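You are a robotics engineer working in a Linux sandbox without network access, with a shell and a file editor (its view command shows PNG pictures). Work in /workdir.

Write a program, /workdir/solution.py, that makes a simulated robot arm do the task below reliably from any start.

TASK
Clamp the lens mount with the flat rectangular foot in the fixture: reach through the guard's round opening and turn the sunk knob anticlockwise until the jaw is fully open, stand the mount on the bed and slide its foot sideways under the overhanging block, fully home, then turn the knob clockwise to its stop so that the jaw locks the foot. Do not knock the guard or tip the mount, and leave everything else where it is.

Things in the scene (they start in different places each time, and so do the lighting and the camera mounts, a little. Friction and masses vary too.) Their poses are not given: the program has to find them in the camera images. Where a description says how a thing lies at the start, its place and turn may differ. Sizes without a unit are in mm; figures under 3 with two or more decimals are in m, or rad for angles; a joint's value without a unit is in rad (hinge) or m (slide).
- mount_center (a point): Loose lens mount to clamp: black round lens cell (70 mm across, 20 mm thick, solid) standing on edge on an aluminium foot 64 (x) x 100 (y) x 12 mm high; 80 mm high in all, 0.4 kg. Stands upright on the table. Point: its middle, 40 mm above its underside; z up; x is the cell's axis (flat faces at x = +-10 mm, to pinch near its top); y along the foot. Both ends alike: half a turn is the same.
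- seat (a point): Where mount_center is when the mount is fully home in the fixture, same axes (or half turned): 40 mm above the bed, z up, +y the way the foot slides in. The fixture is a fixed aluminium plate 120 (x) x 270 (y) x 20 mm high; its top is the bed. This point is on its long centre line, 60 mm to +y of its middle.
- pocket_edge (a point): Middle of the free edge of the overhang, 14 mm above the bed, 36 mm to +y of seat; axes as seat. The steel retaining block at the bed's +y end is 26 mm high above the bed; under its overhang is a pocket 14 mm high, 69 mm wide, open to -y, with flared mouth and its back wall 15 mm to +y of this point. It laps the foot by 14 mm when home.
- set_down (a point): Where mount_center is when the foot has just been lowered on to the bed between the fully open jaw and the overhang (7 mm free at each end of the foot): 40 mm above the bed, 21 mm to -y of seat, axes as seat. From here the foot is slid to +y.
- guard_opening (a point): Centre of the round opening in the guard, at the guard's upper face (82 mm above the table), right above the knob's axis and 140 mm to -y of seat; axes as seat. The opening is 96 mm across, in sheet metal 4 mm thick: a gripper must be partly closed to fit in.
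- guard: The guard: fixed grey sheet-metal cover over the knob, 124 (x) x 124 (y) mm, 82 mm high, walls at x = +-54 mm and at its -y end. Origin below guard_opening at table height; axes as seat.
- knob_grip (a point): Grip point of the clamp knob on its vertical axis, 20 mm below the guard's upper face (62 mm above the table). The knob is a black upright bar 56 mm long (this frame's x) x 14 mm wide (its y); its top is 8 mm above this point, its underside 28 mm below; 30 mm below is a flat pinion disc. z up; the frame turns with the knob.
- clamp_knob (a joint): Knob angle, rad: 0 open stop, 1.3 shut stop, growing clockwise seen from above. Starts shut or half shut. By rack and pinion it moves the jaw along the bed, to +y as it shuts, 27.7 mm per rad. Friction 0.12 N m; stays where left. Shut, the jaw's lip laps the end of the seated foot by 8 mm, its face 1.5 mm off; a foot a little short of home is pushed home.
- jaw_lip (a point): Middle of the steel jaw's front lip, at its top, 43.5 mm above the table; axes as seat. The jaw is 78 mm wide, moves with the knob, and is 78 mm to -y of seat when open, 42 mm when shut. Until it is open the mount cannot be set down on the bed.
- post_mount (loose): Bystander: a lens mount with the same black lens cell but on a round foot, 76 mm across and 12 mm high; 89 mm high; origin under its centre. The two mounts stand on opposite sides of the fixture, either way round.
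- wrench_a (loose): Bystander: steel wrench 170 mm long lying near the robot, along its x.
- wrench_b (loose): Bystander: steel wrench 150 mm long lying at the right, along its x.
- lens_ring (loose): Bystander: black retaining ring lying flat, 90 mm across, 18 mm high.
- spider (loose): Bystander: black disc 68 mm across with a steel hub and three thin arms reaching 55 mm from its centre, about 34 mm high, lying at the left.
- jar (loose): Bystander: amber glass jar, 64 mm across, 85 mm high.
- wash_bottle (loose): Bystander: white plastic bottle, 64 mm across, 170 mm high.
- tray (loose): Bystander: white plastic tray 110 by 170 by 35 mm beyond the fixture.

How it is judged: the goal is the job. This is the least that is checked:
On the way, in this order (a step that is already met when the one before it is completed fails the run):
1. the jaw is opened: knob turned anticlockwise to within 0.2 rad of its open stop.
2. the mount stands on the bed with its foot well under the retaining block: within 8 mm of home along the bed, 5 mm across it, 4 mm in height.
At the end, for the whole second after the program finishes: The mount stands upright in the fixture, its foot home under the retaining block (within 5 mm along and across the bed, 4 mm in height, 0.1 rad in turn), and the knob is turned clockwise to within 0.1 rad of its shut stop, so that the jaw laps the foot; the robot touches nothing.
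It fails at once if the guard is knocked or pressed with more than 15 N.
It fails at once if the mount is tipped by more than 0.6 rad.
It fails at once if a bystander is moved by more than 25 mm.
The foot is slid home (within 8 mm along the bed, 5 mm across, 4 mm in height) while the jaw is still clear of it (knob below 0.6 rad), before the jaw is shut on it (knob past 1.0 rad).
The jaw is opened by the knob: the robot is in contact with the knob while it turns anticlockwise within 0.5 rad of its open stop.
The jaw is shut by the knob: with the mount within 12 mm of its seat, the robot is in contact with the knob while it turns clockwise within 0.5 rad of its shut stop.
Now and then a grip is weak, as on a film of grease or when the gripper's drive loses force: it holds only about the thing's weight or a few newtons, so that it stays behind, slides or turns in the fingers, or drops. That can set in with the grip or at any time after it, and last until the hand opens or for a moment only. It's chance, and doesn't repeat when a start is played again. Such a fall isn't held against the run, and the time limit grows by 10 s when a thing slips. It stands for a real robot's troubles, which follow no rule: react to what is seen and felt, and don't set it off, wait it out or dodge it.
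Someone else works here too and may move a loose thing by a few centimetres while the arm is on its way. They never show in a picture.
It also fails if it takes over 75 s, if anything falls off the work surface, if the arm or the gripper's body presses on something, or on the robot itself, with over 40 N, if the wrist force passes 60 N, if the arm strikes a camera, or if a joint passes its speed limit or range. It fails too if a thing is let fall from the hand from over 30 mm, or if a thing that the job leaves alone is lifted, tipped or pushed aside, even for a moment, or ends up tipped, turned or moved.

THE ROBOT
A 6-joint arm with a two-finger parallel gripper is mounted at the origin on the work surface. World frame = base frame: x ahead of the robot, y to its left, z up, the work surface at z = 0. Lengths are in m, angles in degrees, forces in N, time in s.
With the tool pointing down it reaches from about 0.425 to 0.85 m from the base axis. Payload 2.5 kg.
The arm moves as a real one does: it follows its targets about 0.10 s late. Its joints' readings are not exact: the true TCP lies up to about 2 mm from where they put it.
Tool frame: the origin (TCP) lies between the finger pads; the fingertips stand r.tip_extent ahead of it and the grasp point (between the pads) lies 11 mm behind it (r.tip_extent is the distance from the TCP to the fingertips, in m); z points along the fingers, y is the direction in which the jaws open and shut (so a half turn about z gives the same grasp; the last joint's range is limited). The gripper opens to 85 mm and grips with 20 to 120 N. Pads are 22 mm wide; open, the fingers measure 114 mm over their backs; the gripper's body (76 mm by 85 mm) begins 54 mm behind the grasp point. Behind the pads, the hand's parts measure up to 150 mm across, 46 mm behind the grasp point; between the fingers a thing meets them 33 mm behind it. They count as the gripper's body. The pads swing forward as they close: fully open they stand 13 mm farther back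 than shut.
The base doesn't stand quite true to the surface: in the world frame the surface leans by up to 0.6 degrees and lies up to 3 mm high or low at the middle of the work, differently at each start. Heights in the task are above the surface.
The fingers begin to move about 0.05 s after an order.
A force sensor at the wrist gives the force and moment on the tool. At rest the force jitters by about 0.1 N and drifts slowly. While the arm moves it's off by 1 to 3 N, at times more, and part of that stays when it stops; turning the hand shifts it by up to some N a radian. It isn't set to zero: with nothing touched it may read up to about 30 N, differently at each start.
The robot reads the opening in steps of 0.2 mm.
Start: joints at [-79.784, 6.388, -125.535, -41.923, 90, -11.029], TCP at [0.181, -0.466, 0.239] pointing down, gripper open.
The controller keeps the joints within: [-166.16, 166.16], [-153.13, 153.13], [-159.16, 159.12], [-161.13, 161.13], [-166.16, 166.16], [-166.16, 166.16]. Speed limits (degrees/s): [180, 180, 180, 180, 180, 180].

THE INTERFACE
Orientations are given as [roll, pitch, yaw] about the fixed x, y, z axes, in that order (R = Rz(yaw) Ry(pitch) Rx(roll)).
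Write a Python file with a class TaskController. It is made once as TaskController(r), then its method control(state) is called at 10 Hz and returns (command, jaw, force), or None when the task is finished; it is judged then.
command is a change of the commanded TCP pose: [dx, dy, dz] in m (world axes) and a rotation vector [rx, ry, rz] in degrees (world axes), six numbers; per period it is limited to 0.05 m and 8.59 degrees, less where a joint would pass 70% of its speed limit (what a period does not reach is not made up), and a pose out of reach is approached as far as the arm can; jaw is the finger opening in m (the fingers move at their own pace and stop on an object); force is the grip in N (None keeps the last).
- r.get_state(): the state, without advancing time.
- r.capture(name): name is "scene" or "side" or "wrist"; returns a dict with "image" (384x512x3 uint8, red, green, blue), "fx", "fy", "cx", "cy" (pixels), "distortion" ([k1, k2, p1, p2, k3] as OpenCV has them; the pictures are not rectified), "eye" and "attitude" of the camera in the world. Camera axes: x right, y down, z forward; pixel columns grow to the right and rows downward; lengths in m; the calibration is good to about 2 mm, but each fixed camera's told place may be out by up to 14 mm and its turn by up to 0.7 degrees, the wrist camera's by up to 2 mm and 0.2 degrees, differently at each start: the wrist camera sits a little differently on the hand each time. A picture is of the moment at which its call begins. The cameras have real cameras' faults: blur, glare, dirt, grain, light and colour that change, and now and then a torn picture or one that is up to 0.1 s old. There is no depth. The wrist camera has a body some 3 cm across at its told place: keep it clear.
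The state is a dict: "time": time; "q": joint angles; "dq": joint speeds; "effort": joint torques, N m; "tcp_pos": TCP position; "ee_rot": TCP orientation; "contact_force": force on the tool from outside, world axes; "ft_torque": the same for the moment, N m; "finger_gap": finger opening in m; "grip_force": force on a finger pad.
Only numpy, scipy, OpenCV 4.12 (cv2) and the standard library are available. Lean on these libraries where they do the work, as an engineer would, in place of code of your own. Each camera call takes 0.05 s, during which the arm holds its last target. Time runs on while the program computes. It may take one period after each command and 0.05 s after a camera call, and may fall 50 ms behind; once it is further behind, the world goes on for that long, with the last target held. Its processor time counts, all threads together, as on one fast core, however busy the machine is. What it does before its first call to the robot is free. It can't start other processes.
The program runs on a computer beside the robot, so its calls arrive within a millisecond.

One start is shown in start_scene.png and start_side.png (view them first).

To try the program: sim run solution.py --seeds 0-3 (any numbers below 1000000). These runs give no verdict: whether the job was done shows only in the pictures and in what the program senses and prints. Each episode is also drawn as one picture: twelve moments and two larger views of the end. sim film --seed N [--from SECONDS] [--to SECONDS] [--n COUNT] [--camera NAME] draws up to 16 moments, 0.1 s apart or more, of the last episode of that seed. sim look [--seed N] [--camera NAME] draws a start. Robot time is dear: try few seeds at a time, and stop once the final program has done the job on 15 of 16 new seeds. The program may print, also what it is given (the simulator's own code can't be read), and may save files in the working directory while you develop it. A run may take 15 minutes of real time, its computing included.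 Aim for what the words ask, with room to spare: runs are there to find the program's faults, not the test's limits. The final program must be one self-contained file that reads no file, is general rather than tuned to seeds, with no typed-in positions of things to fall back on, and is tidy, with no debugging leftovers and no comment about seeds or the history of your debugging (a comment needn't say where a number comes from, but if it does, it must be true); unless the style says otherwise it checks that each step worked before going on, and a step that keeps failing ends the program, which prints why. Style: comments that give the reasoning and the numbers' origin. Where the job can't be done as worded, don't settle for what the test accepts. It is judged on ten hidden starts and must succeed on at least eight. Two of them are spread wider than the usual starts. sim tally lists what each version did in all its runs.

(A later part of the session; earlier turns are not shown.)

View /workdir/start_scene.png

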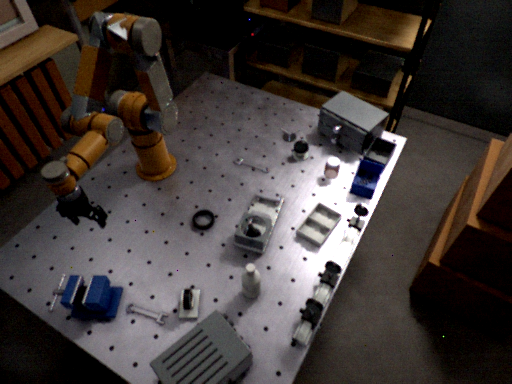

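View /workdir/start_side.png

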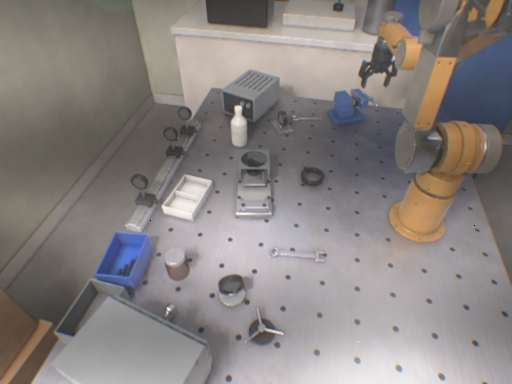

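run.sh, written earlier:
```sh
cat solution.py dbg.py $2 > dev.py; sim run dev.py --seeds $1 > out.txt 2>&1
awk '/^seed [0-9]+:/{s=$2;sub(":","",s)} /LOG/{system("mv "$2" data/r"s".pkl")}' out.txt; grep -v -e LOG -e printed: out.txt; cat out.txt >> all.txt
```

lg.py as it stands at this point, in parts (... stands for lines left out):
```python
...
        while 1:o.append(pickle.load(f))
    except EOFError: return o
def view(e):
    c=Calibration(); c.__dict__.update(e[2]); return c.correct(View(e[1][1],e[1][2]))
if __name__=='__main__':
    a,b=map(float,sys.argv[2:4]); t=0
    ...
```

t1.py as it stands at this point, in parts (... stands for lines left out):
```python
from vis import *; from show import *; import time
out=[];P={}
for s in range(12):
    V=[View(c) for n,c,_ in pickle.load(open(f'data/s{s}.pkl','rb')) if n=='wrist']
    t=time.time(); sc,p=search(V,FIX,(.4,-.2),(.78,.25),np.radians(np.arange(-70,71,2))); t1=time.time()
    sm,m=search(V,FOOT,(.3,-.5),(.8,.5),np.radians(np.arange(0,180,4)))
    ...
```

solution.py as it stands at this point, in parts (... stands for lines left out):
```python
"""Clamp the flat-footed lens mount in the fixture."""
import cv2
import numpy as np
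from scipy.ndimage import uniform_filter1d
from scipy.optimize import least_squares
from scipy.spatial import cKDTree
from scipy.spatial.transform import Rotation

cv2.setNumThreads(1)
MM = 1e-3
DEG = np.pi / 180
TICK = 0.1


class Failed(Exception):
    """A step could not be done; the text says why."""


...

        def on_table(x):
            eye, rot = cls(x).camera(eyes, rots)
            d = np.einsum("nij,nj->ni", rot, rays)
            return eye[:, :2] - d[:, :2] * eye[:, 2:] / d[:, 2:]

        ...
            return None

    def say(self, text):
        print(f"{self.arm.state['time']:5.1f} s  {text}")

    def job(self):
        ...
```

```bash
cd /workdir; cat > solution.py <<'E'
"""Clamp the flat-footed lens mount in the fixture.

Plan: survey the table, open the jaw by its knob, stand the mount on the bed, slide it
home, shut the jaw. Each step is checked by feel or by a picture and is tried again if it
did not work; a step that keeps failing ends the program with the reason.

Nearly everything is grey metal on a grey table under changing light, so things are found
by matching their 3-D edges to the wrist pictures, whichever side of an edge is brighter.

A pose is [x, y, z, yaw] in m and rad in the table frame: the world frame corrected for the
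table's measured lean and height. The hand's yaw is the direction of its camera side, square
to the jaws; a fifth number, if there is one, is its pitch. Sizes of parts are in mm and
come from the task description unless a comment says otherwise.
"""
import itertools

import cv2
import numpy as np
from scipy.ndimage import uniform_filter1d
from scipy.optimize import least_squares
from scipy.spatial import cKDTree
from scipy.spatial.transform import Rotation

cv2.setNumThreads(1)        # all threads' time counts, so more of them gain nothing

MM = 1e-3
DEG = np.pi / 180
TICK = 0.1                  # s, the control period

# Fixture frame: on the table below the seat, axes as the seat's.
BED = 20
KNOB_Y = -140
SET_DOWN_Y = -21
PLATE = (-60, 60, -195, 75)         # x from, x to, y from, y to
GUARD = (-62, 62, -202, -78)
KNOB_OPEN, KNOB_SHUT = 0.0, 1.3     # rad
BAR_OPEN = 0.65             # rad from fixture x to the open knob's bar; seen, and felt at the stops

# TCP heights. The fingertips are 8 mm lower, the grasp point 11 mm higher.
TRAVEL = 195                # tips pass 17 mm over the tallest loose thing, the bottle
KNOB_GRIP = 54              # pads cover 24 mm of the bar, tips stay 14 mm above the pinion
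PINCH = 49                  # over the mount's underside: pads cover the cell's upper half
MOUNT_GRIP = 100            # N; the cell is solid, and a firm pinch resists turning

MIN_REACH = 0.425           # m from the base axis, tool down
WORK_LOW, WORK_HIGH = (0.28, -0.52), (0.80, 0.52)   # m, the part of the table that is surveyed


class Failed(Exception):
    """A step could not be done; the text says why."""


# ---------------------------------------------------------------- poses

def rz(angle):
    c, s = np.cos(angle), np.sin(angle)
    return np.array([[c, -s, 0], [s, c, 0], [0, 0, 1]])


def rpy(degrees):
    return Rotation.from_euler("xyz", degrees, degrees=True).as_matrix()


def place(pose, points):
    return np.asarray(points) @ rz(pose[3]).T + pose[:3]


def compose(frame, local):
    return np.r_[place(frame, local[:3]), frame[3] + local[3]]


def relative(frame, pose):
    return np.r_[(pose[:3] - frame[:3]) @ rz(frame[3]), pose[3] - frame[3]]


def at(frame, x, y, z, yaw=0.0):
    """The pose at (x, y, z) mm in a frame."""
    return compose(frame, [x * MM, y * MM, z * MM, yaw])


def half_turn(angle):
    """Wrap to +-90 degrees, for things that are alike after half a turn."""
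    return (angle + np.pi / 2) % np.pi - np.pi / 2


def box_distance(x, y, box):
    return np.hypot(x - np.clip(x, box[0], box[1]), y - np.clip(y, box[2], box[3]))


def in_reach(pose):
    """A viewpoint, pushed outwards if it is too near the base."""
    return np.r_[pose[:2] * max(1, MIN_REACH / np.hypot(*pose[:2])), pose[2:]]


# ---------------------------------------------------------------- edge models
# A model has one row per edge point: its position (m) and the edge's direction there.

def line(a, b, step=4):
    a, b = np.array(a, float), np.array(b, float)
    length = np.linalg.norm(b - a)
    n = max(int(length / step), 1)
    u = (np.arange(n)[:, None] + 0.5) / n
    return np.c_[(a + u * (b - a)) * MM, np.tile((b - a) / length, (n, 1))]


def rectangle(x0, x1, y0, y1, z, step=4):
    corners = [(x0, y0, z), (x1, y0, z), (x1, y1, z), (x0, y1, z)]
    return np.vstack([line(corners[i - 1], corners[i], step) for i in range(4)])


def circle(x, y, z, radius, step=4):
    a = np.linspace(0, 2 * np.pi, int(2 * np.pi * radius / step), endpoint=False)
    points = np.c_[x + radius * np.cos(a), y + radius * np.sin(a), np.full_like(a, z)]
    return np.c_[points * MM, -np.sin(a), np.cos(a), np.zeros_like(a)]


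def moved(model, pose):
    return np.c_[place(pose, model[:, :3]), model[:, 3:] @ rz(pose[3]).T]


# The four black screw heads, the visible outline of the guard's top and the block's width
# were measured in wrist pictures.
OPENING = circle(0, KNOB_Y, 82, 48)
SCREWS = np.vstack([circle(side * x, y, z, radius, 2) for side in (1, -1)
                    for x, y, z, radius in [(35, 59.5, 49, 6), (52, -0.5, 22, 5.5)]])
FIXTURE_FINE = np.vstack([OPENING, SCREWS])
FIXTURE_COARSE = np.vstack([
    OPENING[::2], SCREWS[::3], rectangle(-55, 55, -195, -86, 82, 14),
    line((60, -70, BED), (60, 75, BED), 10), line((-60, -70, BED), (-60, 75, BED), 10),
    line((-60, 75, BED), (60, 75, BED), 10), line((-48, 36, 46), (48, 36, 46), 8)])
BAR = rectangle(-28, 28, -7, 7, 70, 2)
RING = circle(0, 0, 18, 45)
FOOT = rectangle(-32, 32, -50, 50, 12)      # mount frame: origin in the middle of the underside
CELL_AXIS = 45                              # 80 mm high, less the cell's radius


def knob_model(angle):
    """The knob's bar and the jaw's lip, which moves with it, in the fixture frame."""
    lip = -78 + 27.7 * angle
    return np.vstack([moved(BAR, [0, KNOB_Y * MM, 0, BAR_OPEN - angle]),
                      line((-36, lip, 43.5), (36, lip, 43.5), 6)])


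def cell_model(mount, eye):
    """The lens cell's outline, in the mount frame, as seen from an eye above it."""
    _, y, z = (eye - mount[:3]) @ rz(mount[3]) / MM - [0, 0, CELL_AXIS]
    a = np.arctan2(y, z) + np.linspace(-1, 1, 14) * np.arccos(35 / np.hypot(y, z))
    y, z, ones = 35 * np.sin(a), CELL_AXIS + 35 * np.cos(a), np.ones_like(a)
    rims = [np.c_[x * ones * MM, y * MM, z * MM, 0 * ones, np.cos(a), -np.sin(a)][2:-2]
            for x in (-10, 10)]
    ends = [line((-8, y[i], z[i]), (8, y[i], z[i]), 2) for i in (0, -1)]
    return np.vstack(rims + ends)


# ---------------------------------------------------------------- pictures

def sample(image, uv):
    uv = np.asarray(uv, np.float32)
    return cv2.remap(image, uv.reshape(-1, uv.shape[-2], 2), None, cv2.INTER_LINEAR,
                     borderMode=cv2.BORDER_REPLICATE).reshape(uv.shape[:-1])


def edge_vote(across2, total2):
    """1 for a clear edge running the expected way, from squared brightness gradients.

    Strength saturates near 2 % per pixel, so that a faint edge counts like a glaring one.
    0.27 is the mean of cos^8 over all directions: clutter votes zero on average.
    """
    cos4 = (across2 / (total2 + 1e-12)) ** 2
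    return total2 / (total2 + 0.02 ** 2) * (cos4 * cos4 - 0.27) / 0.73


class View:
    """A picture and its camera. Log brightness makes contrasts independent of the light."""

    def __init__(self, shot):
        self.told = np.array(shot["eye"]), rpy(shot["attitude"])
        self.eye, self.rot = self.told
        self.focal = np.array([shot["fx"], shot["fy"]])
        self.centre = np.array([shot["cx"], shot["cy"]])
        self.distortion = np.array(shot["distortion"])
        # The offset keeps grain in the darkest parts from looking like edges.
        self.rgb = cv2.GaussianBlur(shot["image"].astype(np.float32), (0, 0), 0.8) + 10
        self.log = np.log(self.rgb @ np.full(3, 1 / 3, np.float32))
        self.free = np.zeros_like(self.log)
        self.free[3:-3, 3:-3] = 1

    def mask_hand(self, state):
        """Rule out the pads, links and palm; their sizes were matched to wrist pictures."""
        half = state["finger_gap"] / MM / 2
        tip = 8 - 13 * (half / 42.5) ** 2
        parts = [(13, [(half - 3, tip + 2), (half + 16, tip + 2), (half - 3, tip - 36), (half + 20, tip - 36)]),
                 (20, [(half, tip - 33), (half + 32, tip - 33), (10, -70), (80, -70), (80, -52)]),
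                 (16, [(0, -65), (45, -65), (0, -80), (45, -80)])]
        for (width, outline), side in itertools.product(parts, (1, -1)):
            corners = np.array([(x, side * y, z) for x in (-width, width) for y, z in outline]) * MM
            uv = self.project(corners @ rpy(state["ee_rot"]).T + state["tcp_pos"])
            cv2.fillConvexPoly(self.free, cv2.convexHull(uv.astype(np.int32)), 0)

    def project(self, points):
        """Pixels of points. cv2.projectPoints also builds a Jacobian, too dear for whole grids;
        the tangential distortion terms are zero or negligible in the cameras used."""
        p = (points - self.eye) @ self.rot
        n = np.clip(p[..., :2] / np.maximum(p[..., 2:], MM), -1.1, 1.1)
        r2 = n[..., :1] ** 2 + n[..., 1:] ** 2
        k1, k2, _, _, k3 = self.distortion
        return n * (1 + r2 * (k1 + r2 * (k2 + r2 * k3))) * self.focal + self.centre

    def darkness(self, size):
        """How much darker than their surroundings things narrower than size pixels are."""
        return cv2.morphologyEx(self.log, cv2.MORPH_BLACKHAT, np.ones((size, size), np.uint8))

    def hole_rays(self):
        """Rays, in camera axes, to the small dark ellipses: mostly the table's holes."""
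        dark = self.darkness(27)
        peak = cv2.dilate(dark, np.ones((7, 7), np.uint8))
        blobs = ((dark > 0.5 * peak) & (peak > 0.25)).astype(np.uint8)
        rays = []
        for c in cv2.findContours(blobs, cv2.RETR_LIST, cv2.CHAIN_APPROX_NONE)[0]:
            if not 15 < len(c) < 90 or self.free[c[:, 0, 1], c[:, 0, 0]].min() < 1:
                continue
            minor, major = cv2.fitEllipse(c)[1]
            m = cv2.moments(c)
            if minor > 0.7 * major and abs(m["m00"] / (np.pi * minor * major / 4) - 1) < 0.06:
                bent = (np.array([[[m["m10"], m["m01"]]]]) / m["m00"] - self.centre) / self.focal
                rays.append(np.r_[cv2.undistortPoints(bent, np.eye(3), self.distortion).ravel(), 1])
        return rays

    def trace(self, model):
        """Pixels of a model's points, directions along and across its edges, and which show."""
        uv = self.project(model[..., :3])
        along = self.project(model[..., :3] + model[..., 3:] * MM) - uv
        along /= np.linalg.norm(along, axis=-1, keepdims=True) + 1e-9
        return uv, along, along[..., ::-1] * [-1, 1], sample(self.free, uv) > 0.99

    def score(self, model):
        """Mean edge vote of a model, or of each in a stack; lowered if under half of it shows."""
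        uv, along, across, seen = self.trace(model)
        g, t = [(sample(self.log, uv + d) - sample(self.log, uv - d)) / 2 for d in (across, along)]
        votes = seen * edge_vote(g * g, g * g + t * t)
        return votes.sum(axis=-1) / np.maximum(seen.sum(axis=-1), seen.shape[-1] / 2)

    def nearest_edges(self, model, reach):
        """The strongest edge within reach pixels across each model point, to a quarter pixel."""
        uv, along, across, seen = self.trace(model)
        d = np.arange(-reach - 1, reach + 1.01, 0.25)
        profile = np.mean([sample(self.log, (uv + a * along)[:, None] + d[:, None] * across[:, None])
                           for a in (-1.5, 0, 1.5)], axis=0)
        slope = np.abs(profile[:, 8:] - profile[:, :-8]) / 2
        k = slope.argmax(axis=1)
        found = seen & (k > 0) & (k < slope.shape[1] - 1) & (slope.max(axis=1) > 0.01)
        return found, (uv + d[k + 4, None] * across)[found], across[found]


class Calibration:
    """The wrist camera's true seat on the hand, and the table's height and lean.

    The pocket leaves 2.5 mm each side of the foot and 2 mm above it, which the told camera
    pose alone would use up. The nine unknowns are chosen so that the table's holes fall on
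    the same spots from every viewpoint; the holes' pattern is not assumed.
    """
    # Likely sizes of the camera's shift and turn and of the table's height and lean.
    SPREAD = np.r_[[1.5 * MM] * 3, 0.3 * DEG, 0.5 * DEG, 0.8 * DEG, 2 * MM, 0.4 * DEG, 0.4 * DEG]
    PIVOT = np.r_[np.add(WORK_LOW, WORK_HIGH) / 2, 0]

    def __init__(self, unknowns=0.0):
        x = unknowns * self.SPREAD
        self.shift = x[:3]
        self.turn = Rotation.from_rotvec(x[3:6]).as_matrix()
        self.lean = Rotation.from_rotvec([x[7], x[8], 0]).as_matrix()
        self.origin = self.PIVOT + [0, 0, x[6]] - self.lean @ self.PIVOT

    def to_table(self, position, rot):
        return (position - self.origin) @ self.lean, self.lean.T @ rot

    def to_world(self, position, rot):
        return self.lean @ position + self.origin, self.lean @ rot

    def camera(self, eye, rot):
        return self.to_table(eye + rot @ self.shift, rot @ self.turn)

    def correct(self, view):
        view.eye, view.rot = self.camera(*view.told)
        return view

    @classmethod
    def fit(cls, views):
        """None if too few holes were seen more than once."""
        seen = [(*v.told, ray) for v in views for ray in v.hole_rays()]
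        if not seen:
            return None
        eyes, rots, rays = map(np.array, zip(*seen))

        def on_table(x):
            eye, rot = cls(x).camera(eyes, rots)
            d = np.einsum("nij,nj->ni", rot, rays)
            return eye[:, :2] - d[:, :2] * eye[:, 2:] / d[:, 2:]

        def residual(x, pairs):
            p = on_table(x)
            return np.r_[(p[pairs[:, 0]] - p[pairs[:, 1]]).ravel() / (0.8 * MM), 0.5 * x]

        x = np.zeros(9)
        for same_hole in (15 * MM, 2.5 * MM):   # the second pass sheds raised screw heads
            pairs = cKDTree(on_table(x)).query_pairs(same_hole, output_type="ndarray")
            if len(pairs) < 20:
                return None
            x = least_squares(residual, x, loss="soft_l1", args=(pairs,)).x
        return cls(x)


def search(views, model, low, high, yaws, dark_at=None):
    """Best (pose, score) of a model made of level edges, over a rectangle of table and yaws.

    The pictures are warped to a plan view at each of the model's heights, so that trying all
    positions is a sum of shifted vote maps. dark_at is a height at which the model's middle
    is black: that tells the mount's foot from the tray's compartments.
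    """
    cell, bins = 2.5 * MM, 12
    pad = int(np.hypot(model[:, 0], model[:, 1]).max() / cell) + 2
    nx, ny = (np.subtract(high, low) / cell).astype(int)
    gx, gy = np.meshgrid(low[0] + cell * np.arange(-pad, nx + pad),
                         low[1] + cell * np.arange(-pad, ny + pad), indexing="ij")

    def plan_mean(z, measure):
        total, count = 0, 0
        for view in views:
            uv = view.project(np.dstack([gx, gy, np.full_like(gx, z)]))
            free = cv2.erode(sample(view.free, uv), None)
            total, count = total + free * measure(view, uv), count + free
        return total / np.maximum(count, 1)

    def edges(view, uv):
        plan = sample(view.log, uv)
        dx, dy = cv2.Sobel(plan, -1, 0, 1) / 8, cv2.Sobel(plan, -1, 1, 0) / 8
        return np.array([edge_vote((dy * np.cos(a) - dx * np.sin(a)) ** 2, dx * dx + dy * dy)
                         for a in np.arange(bins, dtype=np.float32) * np.pi / bins])

    def blackness(view, uv):
        return cv2.blur(np.minimum(sample(view.darkness(81), uv) / 0.3, 1), (3, 3))

    # Votes are summed as whole percent, for speed. A middle that is not black costs 40.
    votes = {z: (100 * plan_mean(z, edges)).astype(np.int16) for z in np.unique(model[:, 2])}
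    start = np.zeros((nx, ny), np.int16)
    if dark_at is not None:
        start[:] = 40 * len(model) * (plan_mean(dark_at, blackness)[pad:-pad, pad:-pad] - 1)

    best, pose = -np.inf, None
    for yaw in yaws:
        turned = moved(model, [0, 0, 0, yaw])
        cells = np.rint(turned[:, :2] / cell).astype(int) + pad
        ways = np.rint(np.arctan2(turned[:, 4], turned[:, 3]) * bins / np.pi).astype(int) % bins
        total = start.copy()
        for (i, j), way, z in zip(cells, ways, model[:, 2]):
            total += votes[z][way, i:i + nx, j:j + ny]
        i, j = np.unravel_index(total.argmax(), total.shape)
        if total[i, j] > best:
            best, pose = total[i, j], np.array([low[0] + i * cell, low[1] + j * cell, 0, yaw])
    return pose, best / 100 / len(model)


def refine(views, model, pose, reaches, height_known):
    """(pose, score) after pulling a model on to the edges within ever fewer pixels of it."""
    height = pose[2]

    def residual(p, edges):
        points = place(p, model[:, :3])
        off = [((view.project(points[found]) - uv) * across).sum(axis=1)
               for view, (found, uv, across) in zip(views, edges)]
        return np.concatenate(off + [np.full(100 if height_known else 1, (p[2] - height) / MM)])

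    for reach in reaches:
        edges = [view.nearest_edges(moved(model, pose), reach) for view in views]
        pose = least_squares(residual, pose, loss="cauchy", f_scale=0.7, ftol=1e-4,
                             x_scale=[MM, MM, MM, 0.01], args=(edges,)).x
    return pose, np.mean([view.score(moved(model, pose)) for view in views])


def read_knob(views, fixture):
    angles = np.arange(KNOB_OPEN - 0.1, KNOB_SHUT + 0.1, 0.015)
    models = np.array([moved(knob_model(a), fixture) for a in angles])
    scores = sum(view.score(models) for view in views)
    return np.clip(angles[scores.argmax()], KNOB_OPEN, KNOB_SHUT)


def fit_mount(view, guess, fixture):
    """(pose, score) of the standing mount, from a guess within a few mm of it."""
    x, y, _ = place(relative(fixture, guess), FOOT[:, :3]).T / MM
    hidden = box_distance(x, y, (-50, 50, 28, 75)) == 0     # under the block, or in its shade
    model = np.vstack([FOOT[~hidden], cell_model(guess, view.eye)])
    return refine([view], model, guess, (6, 3, 2), height_known=True)


def sag(view, mount):
    """How the mount has slid in the fingers' plane: (along y, along z, turn about the cell's axis).

    The view must carry the camera pose at which the mount stood at the given pose.
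    """
    shifts = np.array(list(itertools.product([0], range(-14, 15), range(-32, 5)))) * MM
    scores = view.score(np.array([moved(cell_model(mount, view.eye), mount)])
                        + np.pad(shifts @ rz(mount[3]).T, ((0, 0), (0, 3)))[:, None])
    shift = shifts[scores > scores.max() - 0.03].mean(axis=0)       # the peak has a flat top
    axis = np.array([0, 0, CELL_AXIS * MM])
    turns = np.arange(-20, 20.1, 0.5) * DEG
    feet = [moved(np.c_[(FOOT[:, :3] - axis) @ r.T + axis + shift, FOOT[:, 3:] @ r.T], mount)
            for r in Rotation.from_euler("x", turns[:, None]).as_matrix()]
    # Edges behind the foot can mimic its end, so of equal matches take the least turned.
    return np.r_[shift[1:], turns[(view.score(np.array(feet)) - 0.8 * np.abs(turns)).argmax()]]


def find_column(view, feature, height):
    """Where a 64 mm cylinder stands that has more of a feature than what is beside and before it."""
    x, y = np.meshgrid(*[np.arange(a, b, 8 * MM) for a, b in zip(WORK_LOW, WORK_HIGH)])
    base = np.dstack([x, y, np.zeros_like(x)])
    front = (view.eye - base) * [1, 1, 0]
    front /= np.linalg.norm(front, axis=2, keepdims=True)
    side = np.cross(front, [0, 0, 1])

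    def read(ahead, aside, z):
        return sample(feature, view.project(base + (ahead * front + aside * side + [0, 0, z]) * MM))

    levels = np.linspace(6, height, 6)
    inside = np.array([(read(26, -12, z) + read(26, 12, z)) / 2 for z in levels])
    beside = np.array([np.maximum(read(26, -50, z), read(26, 50, z)) for z in levels])
    contrast = np.minimum(np.median(inside - beside, axis=0), inside.min(axis=0) - read(48, 0, 0))
    return np.r_[base.reshape(-1, 3)[contrast.argmax()], 0]


# ---------------------------------------------------------------- route

def plan_route(start, end_yaw, fixture, bottle, jar, ring):
    """Four poses for the carried mount: lifted, on the way, beside the bed, over the bed.

    The mount is kept low and goes round the guard and on to the bed from the side, so that
    if it fell it would land on something flat. At 50 mm its foot clears all but the guard,
    the jar, the bottle and the other mount, which is on the fixture's far side. Only if no
    such route is free is it carried at 100 mm, where the bottle alone is in the way.
    """
    x0, y0, _, yaw0 = relative(fixture, start) / [MM, MM, MM, 1]
    yaw1 = end_yaw - fixture[3]
    entry_y = SET_DOWN_Y + 5        # the foot passes 12 mm from the guard, 2 mm short of the block
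    vias = [(x0, y0)] + list(itertools.product(range(-210, 211, 30), np.linspace(entry_y, 1.2 * y0, 9)))
    routes = np.array([[(x0, y0, yaw0), (x, y, yaw0 + share * (yaw1 - yaw0)),
                        (lane, entry_y, yaw1), (0, entry_y, yaw1)]
                       for (x, y), share, lane in itertools.product(vias, (0, 0.5, 1), (-115, 0, 115))])
    legs, steps = np.diff(routes, axis=1), 14
    along = routes[:, :-1, None] + legs[:, :, None] * np.linspace(0, 1, steps)[:, None]
    x, y, yaw = np.moveaxis(along.reshape(len(routes), -1, 3), -1, 0)
    seconds = np.repeat(np.maximum(np.hypot(legs[..., 0], legs[..., 1]) / 220,
                                   np.abs(legs[..., 2]) / (70 * DEG)), steps, axis=1) / steps
    centre = x + 1j * y             # complex numbers make the plane's turns a product
    outline = np.array([a + 1j * b for a in (-32, 0, 32) for b in (-50, -25, 0, 25, 50)])
    foot = centre[..., None] + np.exp(1j * yaw)[..., None] * outline

    def spot(pose):
        return complex(*relative(fixture, pose)[:2] / MM)

    def crowding(room, wanted):
        """A second per 2 mm of room lacking; no more room is asked for than there is at the start."""
        return np.maximum(np.minimum(wanted, room[:, 0]) - room.min(axis=1), 0) / 2

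    # Time over the fixture's edges or the ring counts fourfold, and the side of the fixture
    # away from the robot, where the tray is, costs a little extra.
    uneven = ((box_distance(foot.real, foot.imag, PLATE) == 0) | (abs(foot - spot(ring)) < 45)).any(axis=2)
    cost = (seconds * (1 + 3 * uneven)).sum(axis=1) + 0.4 * (routes[:, 2, 0] > 0)
    # Jar and bottle are 32 mm in radius and are seen to about 35 mm; the hand is 75 mm in radius.
    cost += crowding(abs(centre - spot(bottle)), 32 + 35 + 75)
    cost += crowding(abs(centre - spot(np.zeros(4))), MIN_REACH / MM)
    to_guard = box_distance(foot.real, foot.imag, GUARD).min(axis=2)
    low = (cost + crowding(abs(foot - spot(jar)).min(axis=2), 32 + 35)
           + crowding(to_guard[:, :2 * steps], 18) + 10 * crowding(to_guard, 11) + 100 * (to_guard == 0).any(axis=1))
    height, best = (50, low.argmin()) if low.min() < cost.min() + 4 else (100, cost.argmin())
    return [at(fixture, px, py, height, turn) for px, py, turn in routes[best]]


# ---------------------------------------------------------------- arm

class Arm:
    """Motions in the table frame, as generators that yield one command per period."""

    def __init__(self, r):
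        self.r = r
        self.state = r.get_state()
        self.calibration = Calibration()
        self.jaw, self.grip = 85 * MM, 40
        self.adopt_reading()

    def adopt_reading(self):
        """Commands are changes, so their sum is kept here; at rest it equals the reading."""
        self.sent = np.array(self.state["tcp_pos"]), rpy(self.state["ee_rot"])
        self.target = self.reading()

    def reading(self):
        position, rot = self.calibration.to_table(self.state["tcp_pos"], rpy(self.state["ee_rot"]))
        _, pitch, yaw = Rotation.from_matrix(rot).as_euler("xyz")
        unwound = (self.state["q"][0] - self.state["q"][5]) * DEG       # tool down: yaw = q1 - q6
        return np.r_[position, yaw + 2 * np.pi * round((unwound - yaw) / (2 * np.pi)), pitch]

    @property
    def force(self):
        return np.array(self.state["contact_force"])

    @property
    def gap(self):
        return self.state["finger_gap"]

    def raised(self, height):
        """The present target, lifted to at least a height in mm."""
        return np.r_[self.target[:2], max(self.target[2], height * MM), self.target[3:]]

    def step(self, target):
        self.target = np.r_[target, 0][:5]
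        down = Rotation.from_euler("xyz", [np.pi, self.target[4], self.target[3]]).as_matrix()
        position, rot = self.calibration.to_world(self.target[:3], down)
        turn = Rotation.from_matrix(rot @ self.sent[1].T).as_rotvec(degrees=True)
        command = np.r_[position - self.sent[0], turn]
        self.sent = position, rot
        yield command, self.jaw, self.grip

    def wait(self, ticks):
        for _ in range(ticks):
            yield from self.step(self.target)

    def move(self, *poses, speed=0.35, ramp=3, settle=2, stop=lambda: False):
        """Go through poses, smoothed over ramp periods. False if stop() ended the move.

        Turns run at 78 degrees/s: beyond 85.9 the controller would drop part of a command.
        """
        path = np.array([self.target] + [np.r_[p, 0][:5] for p in poses])
        legs = np.diff(path, axis=0)
        ends = np.r_[0, np.cumsum(1e-6 + np.maximum(np.linalg.norm(legs[:, :3], axis=1) / speed,
                                                    np.linalg.norm(legs[:, 3:], axis=1) / (78 * DEG)))]
        n = int(np.ceil(ends[-1] / TICK))
        times = np.arange(-(ramp // 2), n + ramp // 2 + settle + 1) * ends[-1] / n
        points = np.column_stack([np.interp(times, ends, column) for column in path.T])
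        for point in uniform_filter1d(points, ramp, axis=0, mode="nearest")[1:]:
            yield from self.step(point)
            if stop():
                yield from self.step(self.reading())    # take back the target's lead over the arm
                return False
        return True

    def travel(self, *poses):
        """Move through free space and come fully to rest, making up any commands that were cut."""
        yield from self.move(*poses, settle=3)
        for _ in range(3):
            error = self.reading() - self.target
            if np.linalg.norm(error[:3]) < 2 * MM and np.abs(error[3:]).max() < 0.5 * DEG:
                return
            yield from self.wait(1)
            self.adopt_reading()
            yield from self.move(poses[-1], settle=3)
        raise Failed("the arm cannot reach a pose that the job needs")

    def bump(self, limit):
        """A test for the wrist force having changed by more than limit N from now."""
        rest = self.force
        return lambda: np.linalg.norm(self.force - rest) > limit

    def fingers(self, gap, grip=40):
        """Set the opening (mm) and wait until the fingers stand still."""
        self.jaw, self.grip = gap * MM, grip
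        yield from self.wait(2)
        for _ in range(15):
            before = self.gap
            yield from self.wait(1)
            if abs(self.gap - before) < 0.5 * MM:
                break

    def look(self, camera="wrist", frames=3):
        """The median of three pictures is rid of a torn or stale one, and of some grain."""
        shots = [self.r.capture(camera) for _ in range(frames)]
        images = [shot["image"] for shot in shots]
        a, b, c = images[0], images[frames // 2], images[-1]
        view = View(dict(shots[-1], image=np.clip(c, np.minimum(a, b), np.maximum(a, b))))
        if camera == "wrist":
            view.mask_hand(self.r.get_state())
            self.calibration.correct(view)
        return view


# ---------------------------------------------------------------- the job

class TaskController:
    def __init__(self, r):
        self.arm = Arm(r)
        self.fixture = self.mount = self.knob = self.bystanders = None
        self.steps = self.job()

    def control(self, state):
        self.arm.state = state
        try:
            return next(self.steps, None)
        except Failed as why:
            self.say(f"STOPPED: {why}")
            return None

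    def say(self, text):
        print(f"{self.arm.state['time']:5.1f} s  {text}")

    def job(self):
        yield from self.survey()
        yield from self.set_knob(KNOB_OPEN)
        yield from self.seat_mount()
        yield from self.set_knob(KNOB_SHUT)
        self.say("done: the mount is home and the jaw is shut")

    # ------------------------------------------------------------ survey

    def survey(self):
        """Find fixture, knob angle, mount and bystanders, and calibrate the wrist camera."""
        arm = self.arm
        side = arm.look("side")
        bottle = find_column(side, side.log, 130)                                   # white
        jar = find_column(side, np.log(side.rgb[..., 0] / side.rgb[..., 1]), 55)    # amber
        wide = []
        # Three overlapping views cover the work; a second round, from elsewhere, moves the glare.
        for radius, height, bearings in [(0.51, 0.34, (-30, 0, 30)), (0.47, 0.38, (38, 5, -38))]:
            for b in np.array(bearings) * DEG:
                yield from arm.travel([radius * np.cos(b), radius * np.sin(b), height, b, -12 * DEG])
                wide.append(arm.look())
            rough, score = search(wide[-3:], FIXTURE_COARSE, (0.35, -0.3), (0.8, 0.35),
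                                  np.arange(-90, 91, 2) * DEG)
            if score < 0.25:
                continue
            # Turning the hand between the close views is what reveals the camera's offset.
            close = []
            for x, y, yaw, pitch in [(0, -70, 70, -8), (0, -70, -50, -8), (-30, -120, -20, -14)]:
                yield from arm.travel(in_reach(np.r_[at(rough, x, y, TRAVEL, yaw * DEG), pitch * DEG]))
                close.append(arm.look())
            calibration = Calibration.fit(wide + close)
            if calibration is None:
                continue
            arm.calibration = calibration
            arm.adopt_reading()
            for view in wide + close:
                calibration.correct(view)
            rough, _ = search(close, FIXTURE_COARSE, rough[:2] - 0.02, rough[:2] + 0.02,
                              rough[3] + np.arange(-5, 5.1, 0.5) * DEG)
            self.fixture, score = refine(close, FIXTURE_FINE, rough, (4, 3, 2, 2), height_known=False)
            self.mount, mount_score = search(wide, FOOT, WORK_LOW, WORK_HIGH,
                                             np.arange(0, 180, 3) * DEG, dark_at=72 * MM)
            if score > 0.4 and mount_score > 0.35:
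                self.knob = read_knob(close, self.fixture)
                self.bystanders = bottle, jar, search(wide, RING, WORK_LOW, WORK_HIGH, [0])[0]
                self.say(f"found the fixture (match {score:.2f}) and the mount (match {mount_score:.2f}); "
                         f"knob at {self.knob:.2f} rad")
                return
        raise Failed("the survey did not show the fixture, the mount and the table's holes clearly enough")

    # ------------------------------------------------------------ knob

    def set_knob(self, goal):
        """Turn the knob to a stop; done when the stop was felt and the picture agrees."""
        arm = self.arm
        for _ in range(4):
            def on_axis(z):
                return at(self.fixture, 0, KNOB_Y, z, BAR_OPEN - self.knob)

            # Open 36 mm, the fingers pass 11 mm from the bar and are 65 mm over their backs.
            # They have closed that far before the tips come within 15 mm of the guard.
            arm.jaw = 36 * MM
            yield from arm.travel(on_axis(135), on_axis(105))
            felt = False
            if (yield from arm.move(on_axis(KNOB_GRIP), speed=0.045, stop=arm.bump(6))):
                felt = yield from self.twist(goal)
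                yield from arm.fingers(32)
            yield from arm.move(arm.raised(125), speed=0.15, settle=0)
            arm.jaw = 85 * MM
            yield from arm.travel(in_reach(at(arm.raised(165), -45, 0, 0)))     # camera over the knob
            self.knob = read_knob([arm.look()], self.fixture)
            self.say(f"knob seen at {self.knob:.2f} rad; its stop was {'' if felt else 'not '}felt")
            if felt and abs(self.knob - goal) < 0.1:
                self.knob = goal
                return
        raise Failed(f"the knob does not reach its {'open' if goal == KNOB_OPEN else 'shut'} stop")

    def twist(self, goal):
        """Grip the bar and turn until it resists. True if it did so where the stop should be."""
        arm = self.arm
        way = 1 if goal == KNOB_OPEN else -1
        stop = self.fixture[3] + BAR_OPEN - goal
        force, torque = arm.force, arm.state["ft_torque"][2]
        yield from arm.fingers(0)
        rate = 0
        while arm.gap > 10 * MM and (left := way * (stop - arm.target[3])) > -7 * DEG:
            # 50 degrees/s, but 8 for the last few degrees, so that the stop is met gently.
            rate = min(rate + 2 * DEG, 5 * DEG, max(0.4 * (left - 2 * DEG), 0.8 * DEG))
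            # Give way to side forces: the hand's axis is a millimetre or so off the knob's.
            give = np.clip(0.03 * (arm.force - force)[:2], -0.4, 0.4) * MM
            yield from arm.step(arm.target + np.r_[give, 0, way * rate, 0])
            # Turning freely shows as about 0.2 N m at the wrist.
            if way * (torque - arm.state["ft_torque"][2]) > 0.6:
                square = arm.gap < 15 * MM      # else the 14 mm bar has levered the fingers apart
                arrived = abs(stop - arm.reading()[3]) < 5 * DEG
                yield from arm.step(np.r_[arm.target[:3], arm.reading()[3]])
                return square and arrived
        return False

    # ------------------------------------------------------------ mount

    def seat_mount(self):
        """Look where the mount is, do what remains from there, and repeat until it is seen home."""
        arm = self.arm
        yield from self.find_mount()
        for _ in range(6):
            weightless = yield from self.pinch()
            if weightless is not None:
                x, y, z, turn = self.off_seat()
                in_line = abs(x) < 10 and -35 < y < 5 and abs(z) < 4 and abs(turn) < 10 * DEG
                hold = relative(self.mount, arm.reading())
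                if in_line or (yield from self.carry(hold)):
                    yield from self.slide_home(hold, weightless)
            yield from arm.fingers(50)
            yield from arm.move(arm.raised(130), speed=0.15, settle=0)
            yield from self.find_mount()
            x, y, z, turn = self.off_seat()
            self.say(f"mount seen {x:.1f}, {y:.1f}, {z:.0f} mm and {turn / DEG:.1f} degrees from its seat")
            if abs(x) < 3.5 and abs(y) < 2.5 and abs(z) < 4 and abs(turn) < 4 * DEG:
                return
        raise Failed("the mount could not be brought home")

    def off_seat(self):
        x, y, z, turn = relative(self.fixture, self.mount)
        return x / MM, y / MM, z / MM - BED, half_turn(turn)

    def seated_yaw(self, yaw):
        """The nearer of the mount's two yaws in the fixture that the last joint can reach."""
        return self.fixture[3] - (np.pi if yaw - self.fixture[3] < -np.pi / 2 else 0)

    def choose_end(self):
        """Name the mount's ends so that the hand, at +90 degrees with its camera to +y, has it easy."""
        def cost(yaw):
            hand = yaw + np.pi / 2
            camera = at(np.r_[self.mount[:3], yaw], 0, 85, 0)   # told: 85 mm from the tool's axis
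            # Beyond 135 degrees from straight outwards the last joint comes near its limit.
            wound = abs(hand - np.arctan2(self.mount[1], self.mount[0])) > 135 * DEG
            crowded = np.linalg.norm((camera - self.bystanders[0])[:2]) < 0.09
            return abs(hand - self.arm.target[3]) + 2 * abs(self.seated_yaw(yaw) - yaw) + 100 * wound + 20 * crowded

        self.mount[3] = min(half_turn(self.mount[3]) + np.pi * np.arange(-2, 2), key=cost)

    def find_mount(self):
        """Look down on the mount, the camera over its foot so that only the foot's top face shows."""
        arm = self.arm
        arm.jaw = 85 * MM
        self.choose_end()
        nearby = np.linalg.norm((arm.target - np.r_[self.mount, 0])[:2]) < 0.05 and self.mount[2] > 10 * MM
        for height, radius in [(135 if nearby else TRAVEL, 0.07), (260, 0.14)]:
            viewpoint = in_reach(at(self.mount, 0, -55, height, np.pi / 2))
            yield from arm.travel(arm.raised(height), viewpoint)
            if self.sight_mount(radius):
                return
        raise Failed("the mount is not to be seen standing upright near where it last was")

    def sight_mount(self, radius):
        """Update the mount's pose from a picture. False if it is not within radius of the old one."""
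        view = self.arm.look()
        x, y, _, _ = self.off_seat()
        by_fixture = box_distance(x, y, (-60, 60, -78, 75)) * MM < radius
        # A foot that is partly under the block has no whole outline to search for.
        guesses = [at(self.fixture, 0, along, BED) for along in (0, -6, -12)] if by_fixture else []
        for z in (0, BED / 2, BED) if by_fixture else (0,):     # half way: leaning on the plate's edge
            pose, _ = search([view], moved(FOOT, [0, 0, z * MM, 0]), self.mount[:2] - radius,
                             self.mount[:2] + radius, np.arange(0, 180, 3) * DEG, dark_at=(z + 72) * MM)
            outside = box_distance(*relative(self.fixture, pose)[:2] / MM, PLATE)
            if z == (BED if outside == 0 else BED / 2 if outside < 30 else 0):
                guesses.append(at(pose, 0, 0, z))
        fits = [fit_mount(view, guess, self.fixture) for guess in guesses]
        pose, score = max(fits, key=lambda fit: fit[1], default=(None, 0))
        if score < 0.4:             # the cell alone, which the other mount has too, gives 0.3 at most
            return False
        self.mount = np.r_[pose[:3], self.mount[3] + half_turn(pose[3] - self.mount[3])]
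        return True

    def pinch(self):
        """Grip the cell's flat faces. Returns the empty hand's force reading, or None on a miss."""
        arm = self.arm
        self.choose_end()
        # Someone may move the mount meanwhile, so look again with the tips just above it.
        for _ in range(3):
            aimed = self.mount
            yield from arm.travel(at(aimed, 0, 0, max(104, (arm.target[2] - aimed[2]) / MM - 20), np.pi / 2),
                                  at(aimed, 0, 0, 104, np.pi / 2))
            if not self.sight_mount(0.06):
                return None
            if np.linalg.norm((self.mount - aimed)[:3]) < 4 * MM and abs(self.mount[3] - aimed[3]) < 4 * DEG:
                break
        else:
            return None
        arm.jaw = 50 * MM           # 15 mm free each side, and narrow enough beside the guard
        if not (yield from arm.move(at(self.mount, 0, 0, 92, np.pi / 2), at(self.mount, 0, 0, PINCH, np.pi / 2),
                                    speed=0.055, stop=arm.bump(6))):
            self.say("the fingers met something on the way down")
            return None
        weightless = arm.force
        yield from arm.fingers(0, MOUNT_GRIP)
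        if abs(arm.gap - 20 * MM) > 3 * MM:
            self.say("the fingers did not close on the cell's flats")
            return None
        return weightless

    def carry(self, hold):
        """Bring the mount to the set-down point. True if it stands there, still truly held.

        hold is the hand's pose in the mount's frame and is brought up to date here.
        """
        arm = self.arm
        # Closing has centred the mount in the fingers. The camera rides on the hand, so
        # for as long as nothing slips the mount stays where it is in this picture.
        gripped = arm.look()
        stood, score = fit_mount(gripped, self.mount, self.fixture)
        if score < 0.4 or np.linalg.norm((stood - self.mount)[:2]) > 4 * MM:
            stood = self.mount
        hold[:] = relative(stood, arm.reading())
        unslipped = sag(gripped, stood)
        slip = np.zeros(3)

        def check_grip():
            view = arm.look(frames=1)
            for _ in range(2):      # what looks like a slip is confirmed with better pictures
                view.eye, view.rot, view.free = gripped.eye, gripped.rot, gripped.free
                seen = sag(view, stood) - unslipped
                if (np.abs(seen - slip) < [2.5 * MM, 4 * MM, 3 * DEG]).all():
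                    return
                view = arm.look()
            slip[:] = seen
            self.say(f"the mount has slipped {slip[0] / MM:.0f} mm along, {-slip[1] / MM:.0f} mm down "
                     f"and turned {slip[2] / DEG:.0f} degrees")

        def hand(pose):
            """The hand pose that puts the foot's middle, and its lower end, at a pose."""
            along, up, turn = slip[0] / MM, slip[1] / MM, slip[2]
            return compose(at(pose, 0, -along - CELL_AXIS * np.sin(turn), -up + 50 * abs(np.sin(turn))), hold)

        def empty():
            return arm.gap < 15 * MM

        yaw = self.seated_yaw(stood[3])
        *way, over_bed = plan_route(stood, yaw, self.fixture, *self.bystanders)

        def set_down(height):
            return at(self.fixture, 0, SET_DOWN_Y, BED + height, yaw - self.fixture[3])

        knocked = arm.bump(14)      # 4 N of weight, its acceleration, and the sensor's error in motion
        arrived = yield from arm.move(*map(hand, way), speed=0.22, settle=0, stop=lambda: empty() or knocked())
        if arrived:
            check_grip()
            arrived = yield from arm.move(hand(way[-1]), hand(over_bed), speed=0.2, settle=0,
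                                          stop=lambda: empty() or knocked())
        if arrived:
            check_grip()
            loaded = arm.force[2]
            yield from arm.move(hand(set_down(27)), hand(set_down(5)), speed=0.05, settle=1,
                                stop=lambda: empty() or arm.force[2] - loaded > 6)
        landed = yield from self.lower(empty, 0.008 if arrived else 0.02)
        self.mount = compose(arm.reading(), relative(hold, np.zeros(4)))
        x, y, z, _ = self.off_seat()
        self.mount[2] = BED * MM if box_distance(x, y, PLATE) == 0 else 0
        if empty():
            self.say("the mount has slipped out of the fingers")
            return False
        if not landed:
            raise Failed("the mount found nothing to stand on")
        self.say(f"the mount touched down {z:.1f} mm above the bed" if arrived
                 else "the mount met something on the way and was put down")
        return arrived and abs(z) < 4 and not slip.any()

    def lower(self, empty, speed):
        """Go down until most of the mount's 4 N of weight is taken off the hand."""
        arm = self.arm
        yield from arm.wait(2)
        if empty():
            return False
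        loaded = arm.force[2]
        lowest = np.r_[arm.target[:2], (PINCH - 6) * MM, arm.target[3]]
        return not (yield from arm.move(lowest, speed=speed, ramp=1,
                                        stop=lambda: empty() or arm.force[2] - loaded > 2.5))

    def slide_home(self, hold, weightless):
        """Line the foot up with the pocket, then slide it along the bed until the back wall stops it."""
        arm = self.arm
        turn = self.seated_yaw(self.mount[3]) - self.fixture[3]
        _, y, z = relative(self.fixture, compose(arm.reading(), relative(hold, np.zeros(4))))[:3] / MM
        x = 0
        yield from arm.move(compose(at(self.fixture, x, y, z, turn), hold), speed=0.02, ramp=1, settle=1,
                            stop=arm.bump(12))
        # The wall is 1 mm past home and the arm gives about 1 mm per 4 N, hence the aim of 4 mm.
        while y < 4 and arm.gap > 15 * MM:
            across, along, up = (arm.force - weightless) @ rz(self.fixture[3])
            if along < -8:          # sliding friction is about 2 N
                break
            y += 1.8 if y < -4 else 0.8
            x += np.clip(0.05 * (across - np.clip(across, -2, 2)), -0.4, 0.4)   # follow the flare
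            z += np.clip(0.04 * up, -0.15, 0.3)                                 # the bed bears the weight
            yield from arm.step(compose(at(self.fixture, x, y, z, turn), hold))
        yield from arm.step(arm.reading())
        self.mount = at(self.fixture, 0, min(y, 0), BED, turn)
E
python3 - <<'E'
s=open('lg.py').read()
s=s.replace("return c.correct(View(e[1][1],e[1][2]))","v=View(e[1][1]); v.mask_hand(e[1][2]); return c.correct(v)")
open('lg.py','w').write(s)
E
cat >> dbg.py <<'E'
_sag=sag
def sag(v,m):
    r=_sag(v,m); print('      sag',r*[1e3,1e3,57.3]); return r
_pr=plan_route
def plan_route(st,y,f,*b):
    t=_tm.process_time(); r=_pr(st,y,f,*b); print('      route',[(relative(f,p)*[1e3,1e3,1e3,57.3]).round().astype(int).tolist() for p in r],'fix',f,'by',[x[:2] for x in b],round(_tm.process_time()-t,2)); return r
_fm=fit_mount
def fit_mount(v,g,f):
    r=_fm(v,g,f)
    if r[1]>.3: print('      fit',(relative(f,r[0])*[1e3,1e3,1e3,57.3]).round(1),round(r[1],2))
    return r
E
cat > t5.py <<'E'
from solution import *; import pickle
for s in range(12):
    v=View(pickle.load(open(f'data/s{s}.pkl','rb'))[1][1]); print(s,find_column(v,v.log,130)[:2],find_column(v,np.log(v.rgb[...,0]/v.rgb[...,1]),55)[:2])
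E
python3 t5.py; bash run.sh 1-4
```

```text
0 [ 0.752 -0.32 ] [0.712 0.344]
1 [ 0.704 -0.312] [0.68 0.28]
2 [ 0.728 -0.328] [0.72  0.384]
3 [ 0.736 -0.368] [0.712 0.304]
4 [ 0.744 -0.296] [0.696 0.352]
5 [ 0.688 -0.32 ] [0.744 0.232]
6 [ 0.72  -0.296] [0.696 0.304]
7 [ 0.728 -0.36 ] [0.728 0.28 ]
8 [ 0.712 -0.376] [0.672 0.24 ]
9 [ 0.712 -0.304] [0.688 0.376]
10 [ 0.696 -0.288] [0.72 0.32]
11 [ 0.744 -0.376] [0.704 0.296]
seed 1: ran (48.99 s, 1.14 s of it while the program computed)
  peaks (forces smoothed over 0.04 s; joint_speed as a share of its limit): {'wrist_N': 16.7, 'joint_speed': 0.55}
     10.9 s  found the fixture (match 0.78) and the mount (match 0.74); knob at 1.17 rad
     18.3 s  knob seen at 0.00 rad; its stop was felt
          fit [-156.8 -278.3    0.2   63.1] 0.92
          fit [-156.3 -277.8    0.1   62.5] 0.76
          fit [-157.1 -280.     0.1 -118.3] 0.64
          sag [-2.167 -4.167  3.   ]
          route [[-157, -280, 100, -118], [-90, -216, 100, -118], [0, -16, 100, -180], [0, -16, 100, -180]] fix [ 0.465 -0.002 -0.     0.403] by [array([ 0.704, -0.312]), array([0.68, 0.28]), array([ 0.373, -0.188])] 0.1
          sag [-5.357 -8.214  6.5  ]
          sag [-5.5   -7.8    7.001]
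     25.4 s  the mount has slipped -3 mm along, 4 mm down and turned 4 degrees
          sag [-5.    -7.375  6.   ]
     29.9 s  the mount touched down 0.4 mm above the bed
          fit [ 1.   0.2 20.   0. ] 0.48
          fit [ 1.1 -7.6 20.   0.1] 0.68
          fit [  1.1 -13.5  20.   -0. ] 0.64
          fit [  1.  -21.4  20.2   0.4] 0.82
     31.7 s  mount seen 1.0, -21.4, 0 mm and 0.4 degrees from its seat
          fit [ 1.   0.5 20.  -0.1] 0.55
          fit [ 1.1 -7.1 20.   0.2] 0.48
          fit [  1.  -16.   20.   -0.1] 0.6
          fit [  1.1 -21.4  20.2   0.1] 0.78
          fit [-1.1  1.9 20.  -0. ] 0.88
          fit [-1.  -2.4 20.   0.2] 0.77
          fit [ -1.  -10.1  20.    0.2] 0.65
          fit [ -0.8 -21.   20.2   0. ] 0.58
     38.9 s  mount seen -1.1, 1.9, -0 mm and -0.0 degrees from its seat
     47.5 s  knob seen at 1.30 rad; its stop was felt
     47.5 s  done: the mount is home and the jaw is shut
seed 2: ran (41.38 s, 0.93 s of it while the program computed)
  peaks (forces smoothed over 0.04 s; joint_speed as a share of its limit): {'wrist_N': 13.58, 'joint_speed': 0.52}; upsets: ['mount was moved 19 mm at 13.0 s']
     11.3 s  found the fixture (match 0.70) and the mount (match 0.72); knob at 1.10 rad
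     18.6 s  knob seen at 0.05 rad; its stop was felt
          fit [  29.8 -323.9   -0.4  145.6] 0.86
          fit [  30.9 -322.8   -0.4  145.9] 0.57
          fit [  32.6 -323.1   -0.4  -35.4] 0.51
          sag [-3.5 -4.   1.5]
          route [[33, -323, 50, -35], [150, -202, 50, -35], [115, -16, 50, 0], [0, -16, 50, 0]] fix [ 0.481  0.008  0.    -0.374] by [array([ 0.728, -0.328]), array([0.72 , 0.384]), array([ 0.283, -0.185])] 0.1
          sag [-5.    -5.429  1.5  ]
          sag [-5.    -3.571  1.   ]
     28.3 s  the mount touched down -0.1 mm above the bed
          fit [ 0.7  1.5 20.   0.4] 0.8
          fit [ 0.7 -2.8 20.  -0.1] 0.73
          fit [  0.5 -15.4  20.    0.1] 0.6
          fit [  0.5 -15.5  19.6 180.1] 0.59
     32.3 s  mount seen 0.7, 1.5, -0 mm and 0.4 degrees from its seat
     39.9 s  knob seen at 1.26 rad; its stop was felt
     39.9 s  done: the mount is home and the jaw is shut
seed 3: ran (65.15 s, 2.5 s of it while the program computed)
  peaks (forces smoothed over 0.04 s; joint_speed as a share of its limit): {'wrist_N': 6.78, 'joint_speed': 0.54}; upsets: ['mount was moved 25 mm at 10.7 s']
     11.0 s  found the fixture (match 0.69) and the mount (match 0.86); knob at 0.99 rad
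     18.3 s  knob seen at 0.08 rad; its stop was felt
          fit [-111.4 -317.6   -0.4    0.3] 0.93
          fit [-111.  -316.6   -0.4   -0. ] 0.84
          fit [-110.1 -316.3   -0.5   -0.7] 0.65
          sag [-4.6 -5.8  2.5]
          route [[-110, -316, 50, -1], [-120, -107, 50, -1], [-115, -16, 50, 0], [0, -16, 50, 0]] fix [ 0.59  -0.023  0.     0.068] by [array([ 0.736, -0.368]), array([0.704, 0.296]), array([ 0.348, -0.188])] 0.13
          sag [-4.5 -5.5  1.5]
          sag [-4.5 -4.   3.5]
     27.9 s  the mount touched down -0.6 mm above the bed
          fit [-1.7 -0.3 20.   0.9] 0.5
          fit [-1.6 -4.8 20.   0.9] 0.53
          fit [ -1.9 -14.9  20.    0.4] 0.65
          fit [ -1.9 -15.1  19.6   0.5] 0.64
     32.0 s  mount seen -1.9, -14.9, -0 mm and 0.4 degrees from its seat
          fit [-1.5  2.4 20.   0.7] 0.72
          fit [-1.8 -4.5 20.  -0.3] 0.66
          fit [ -1.9 -15.6  20.    0.2] 0.61
          fit [ -1.9 -15.9  19.6   0.2] 0.61
          fit [-1.7  2.4 20.   0.3] 0.73
          fit [-1.6 -4.9 20.   0. ] 0.56
          fit [ -1.6 -12.2  20.    0.3] 0.54
          fit [ -1.7 -14.7  19.6   0.2] 0.6
          fit [ 0.4 -0.8 20.   0.1] 0.58
          fit [ 0.2 -5.6 20.  -0.8] 0.55
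          fit [ -0.2 -15.3  20.   -0.6] 0.61
          fit [ -0.2 -15.4  19.6  -0.5] 0.63
     38.2 s  mount seen -0.2, -15.4, -0 mm and -0.5 degrees from its seat
          fit [ 0.6  2.5 20.   0.1] 0.74
          fit [ 0.3 -4.7 20.  -0.9] 0.66
          fit [  0.1 -15.3  20.   -0.3] 0.6
          fit [ -0.  -15.6  19.6  -0.3] 0.58
          fit [ 0.5  2.3 20.  -0.2] 0.72
          fit [ 0.4 -4.7 20.  -0.6] 0.56
          fit [  0.5 -12.2  20.   -0.5] 0.58
          fit [  0.4 -14.9  19.6  -0.2] 0.6
          fit [ 0.4 -1.1 20.   0.2] 0.57
          fit [ 0.1 -3.  20.  -0.5] 0.7
          fit [ -0.2 -15.3  20.   -0.4] 0.61
          fit [ -0.2 -15.5  19.6  -0.4] 0.64
     44.6 s  mount seen 0.1, -3.0, -0 mm and -0.5 degrees from its seat
          fit [ 0.5  2.1 20.  -0.3] 0.72
          fit [ 0.1 -6.8 20.  -1.1] 0.54
          fit [  0.2 -14.8  20.   -0.5] 0.69
          fit [  0.2 -15.   19.6  -0.4] 0.67
          fit [ 0.4  2.  20.  -0.2] 0.7
          fit [ 0.2 -3.  20.  -0.8] 0.66
          fit [  0.2 -12.   20.   -0.6] 0.57
          fit [  0.2 -15.1  19.6  -0.4] 0.63
          fit [ 0.5 -1.6 20.   0.3] 0.62
          fit [ 0.3 -3.1 20.  -0.3] 0.7
          fit [ -0.1 -15.3  20.   -0.7] 0.6
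          fit [ -0.2 -15.5  19.6  -0.6] 0.62
     51.0 s  mount seen 0.3, -3.1, -0 mm and -0.3 degrees from its seat
          fit [ 0.6  2.  20.  -0.3] 0.74
          fit [ 0.3 -7.9 20.  -1. ] 0.55
          fit [  0.3 -14.9  20.   -0.5] 0.69
          fit [  0.3 -15.1  19.6  -0.5] 0.68
          fit [ 0.5  1.9 20.  -0.2] 0.7
          fit [ 0.5 -3.  20.  -0.5] 0.66
          fit [  0.2 -12.1  20.   -0.7] 0.58
          fit [  0.  -30.8  19.6   0.2] 0.49
          fit [ 0.4 -2.6 20.   0. ] 0.67
          fit [ 0.1 -5.6 20.  -1. ] 0.54
          fit [ -0.1 -15.3  20.   -0.5] 0.61
          fit [ -0.2 -15.5  19.6  -0.5] 0.62
     57.3 s  mount seen 0.4, -2.6, -0 mm and 0.0 degrees from its seat
          fit [ 0.5  2.3 20.  -0.2] 0.74
          fit [ 0.3 -7.9 20.  -1.3] 0.56
          fit [  0.5 -15.2  20.    0.3] 0.64
          fit [  0.5 -15.4  19.6   0.2] 0.66
          fit [ 0.5  2.1 20.  -0.5] 0.7
          fit [ 0.2 -2.9 20.  -0.9] 0.62
          fit [  0.1 -12.2  20.   -0.7] 0.58
          fit [  0.  -15.   19.6  -0.3] 0.62
          fit [-0.  -0.8 20.  -1.1] 0.52
          fit [-0.  -2.9 20.  -0.8] 0.64
          fit [ -0.2 -15.3  20.   -0.5] 0.61
          fit [ -0.2 -15.5  19.6  -0.5] 0.61
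     63.6 s  mount seen -0.0, -2.9, -0 mm and -0.8 degrees from its seat
     63.6 s  STOPPED: the mount could not be brought home
seed 4: ran (47.13 s, 1.18 s of it while the program computed)
  peaks (forces smoothed over 0.04 s; joint_speed as a share of its limit): {'wrist_N': 11.96, 'joint_speed': 0.58}
     11.4 s  found the fixture (match 0.61) and the mount (match 0.79); knob at 1.16 rad
     18.9 s  knob seen at 0.08 rad; its stop was felt
          fit [  70.1 -301.    -0.2  175.8] 0.96
          fit [  70.2 -299.9   -0.2  175.7] 0.84
          fit [  71.9 -298.6   -0.1   -4.9] 0.72
          sag [-4.286 -3.286  5.5  ]
          route [[72, -299, 50, -5], [120, -273, 50, -5], [115, -16, 50, 0], [0, -16, 50, 0]] fix [ 0.575  0.026  0.    -0.386] by [array([ 0.752, -0.296]), array([0.696, 0.352]), array([ 0.34, -0.14])] 0.1
          sag [-4.833 -5.167  0.   ]
          sag [-4.833 -5.167 10.001]
     25.5 s  the mount has slipped -1 mm along, 2 mm down and turned 4 degrees
          sag [-4.667 -3.833  2.   ]
          sag [-4.75 -1.25 -1.  ]
     26.7 s  the mount has slipped -0 mm along, -2 mm down and turned -6 degrees
     29.6 s  the mount touched down -0.4 mm above the bed
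          fit [ 1.1 -2.1 20.   0.2] 0.66
          fit [  1.1 -11.1  20.    0.3] 0.74
          fit [  1.1 -11.1  20.    0.2] 0.74
          fit [  1.1 -16.5  19.8 180.1] 0.84
     31.4 s  mount seen 1.1, -16.5, -0 mm and 0.1 degrees from its seat
          fit [ 1.2  2.2 20.  -0.2] 0.53
          fit [  1.1 -10.   20.    0.4] 0.55
          fit [  1.2 -16.4  20.    0.1] 0.74
          fit [  1.1 -16.4  19.8 180.2] 0.73
          fit [ 2.   1.8 20.  -0.6] 0.73
          fit [ 1.9 -6.3 20.  -1. ] 0.62
          fit [  1.8 -11.2  20.   -1.1] 0.59
          fit [  1.7 -15.7  19.8 179.2] 0.65
     38.1 s  mount seen 2.0, 1.8, -0 mm and -0.6 degrees from its seat
     45.7 s  knob seen at 1.26 rad; its stop was felt
     45.7 s  done: the mount is home and the jaw is shut
seed 1 drawn, picture: /workdir/pics/film_25_1.png
seed 2 drawn, picture: /workdir/pics/film_25_2.png
seed 3 drawn, picture: /workdir/pics/film_25_3.png
seed 4 drawn, picture: /workdir/pics/film_25_4.png
4 run
```

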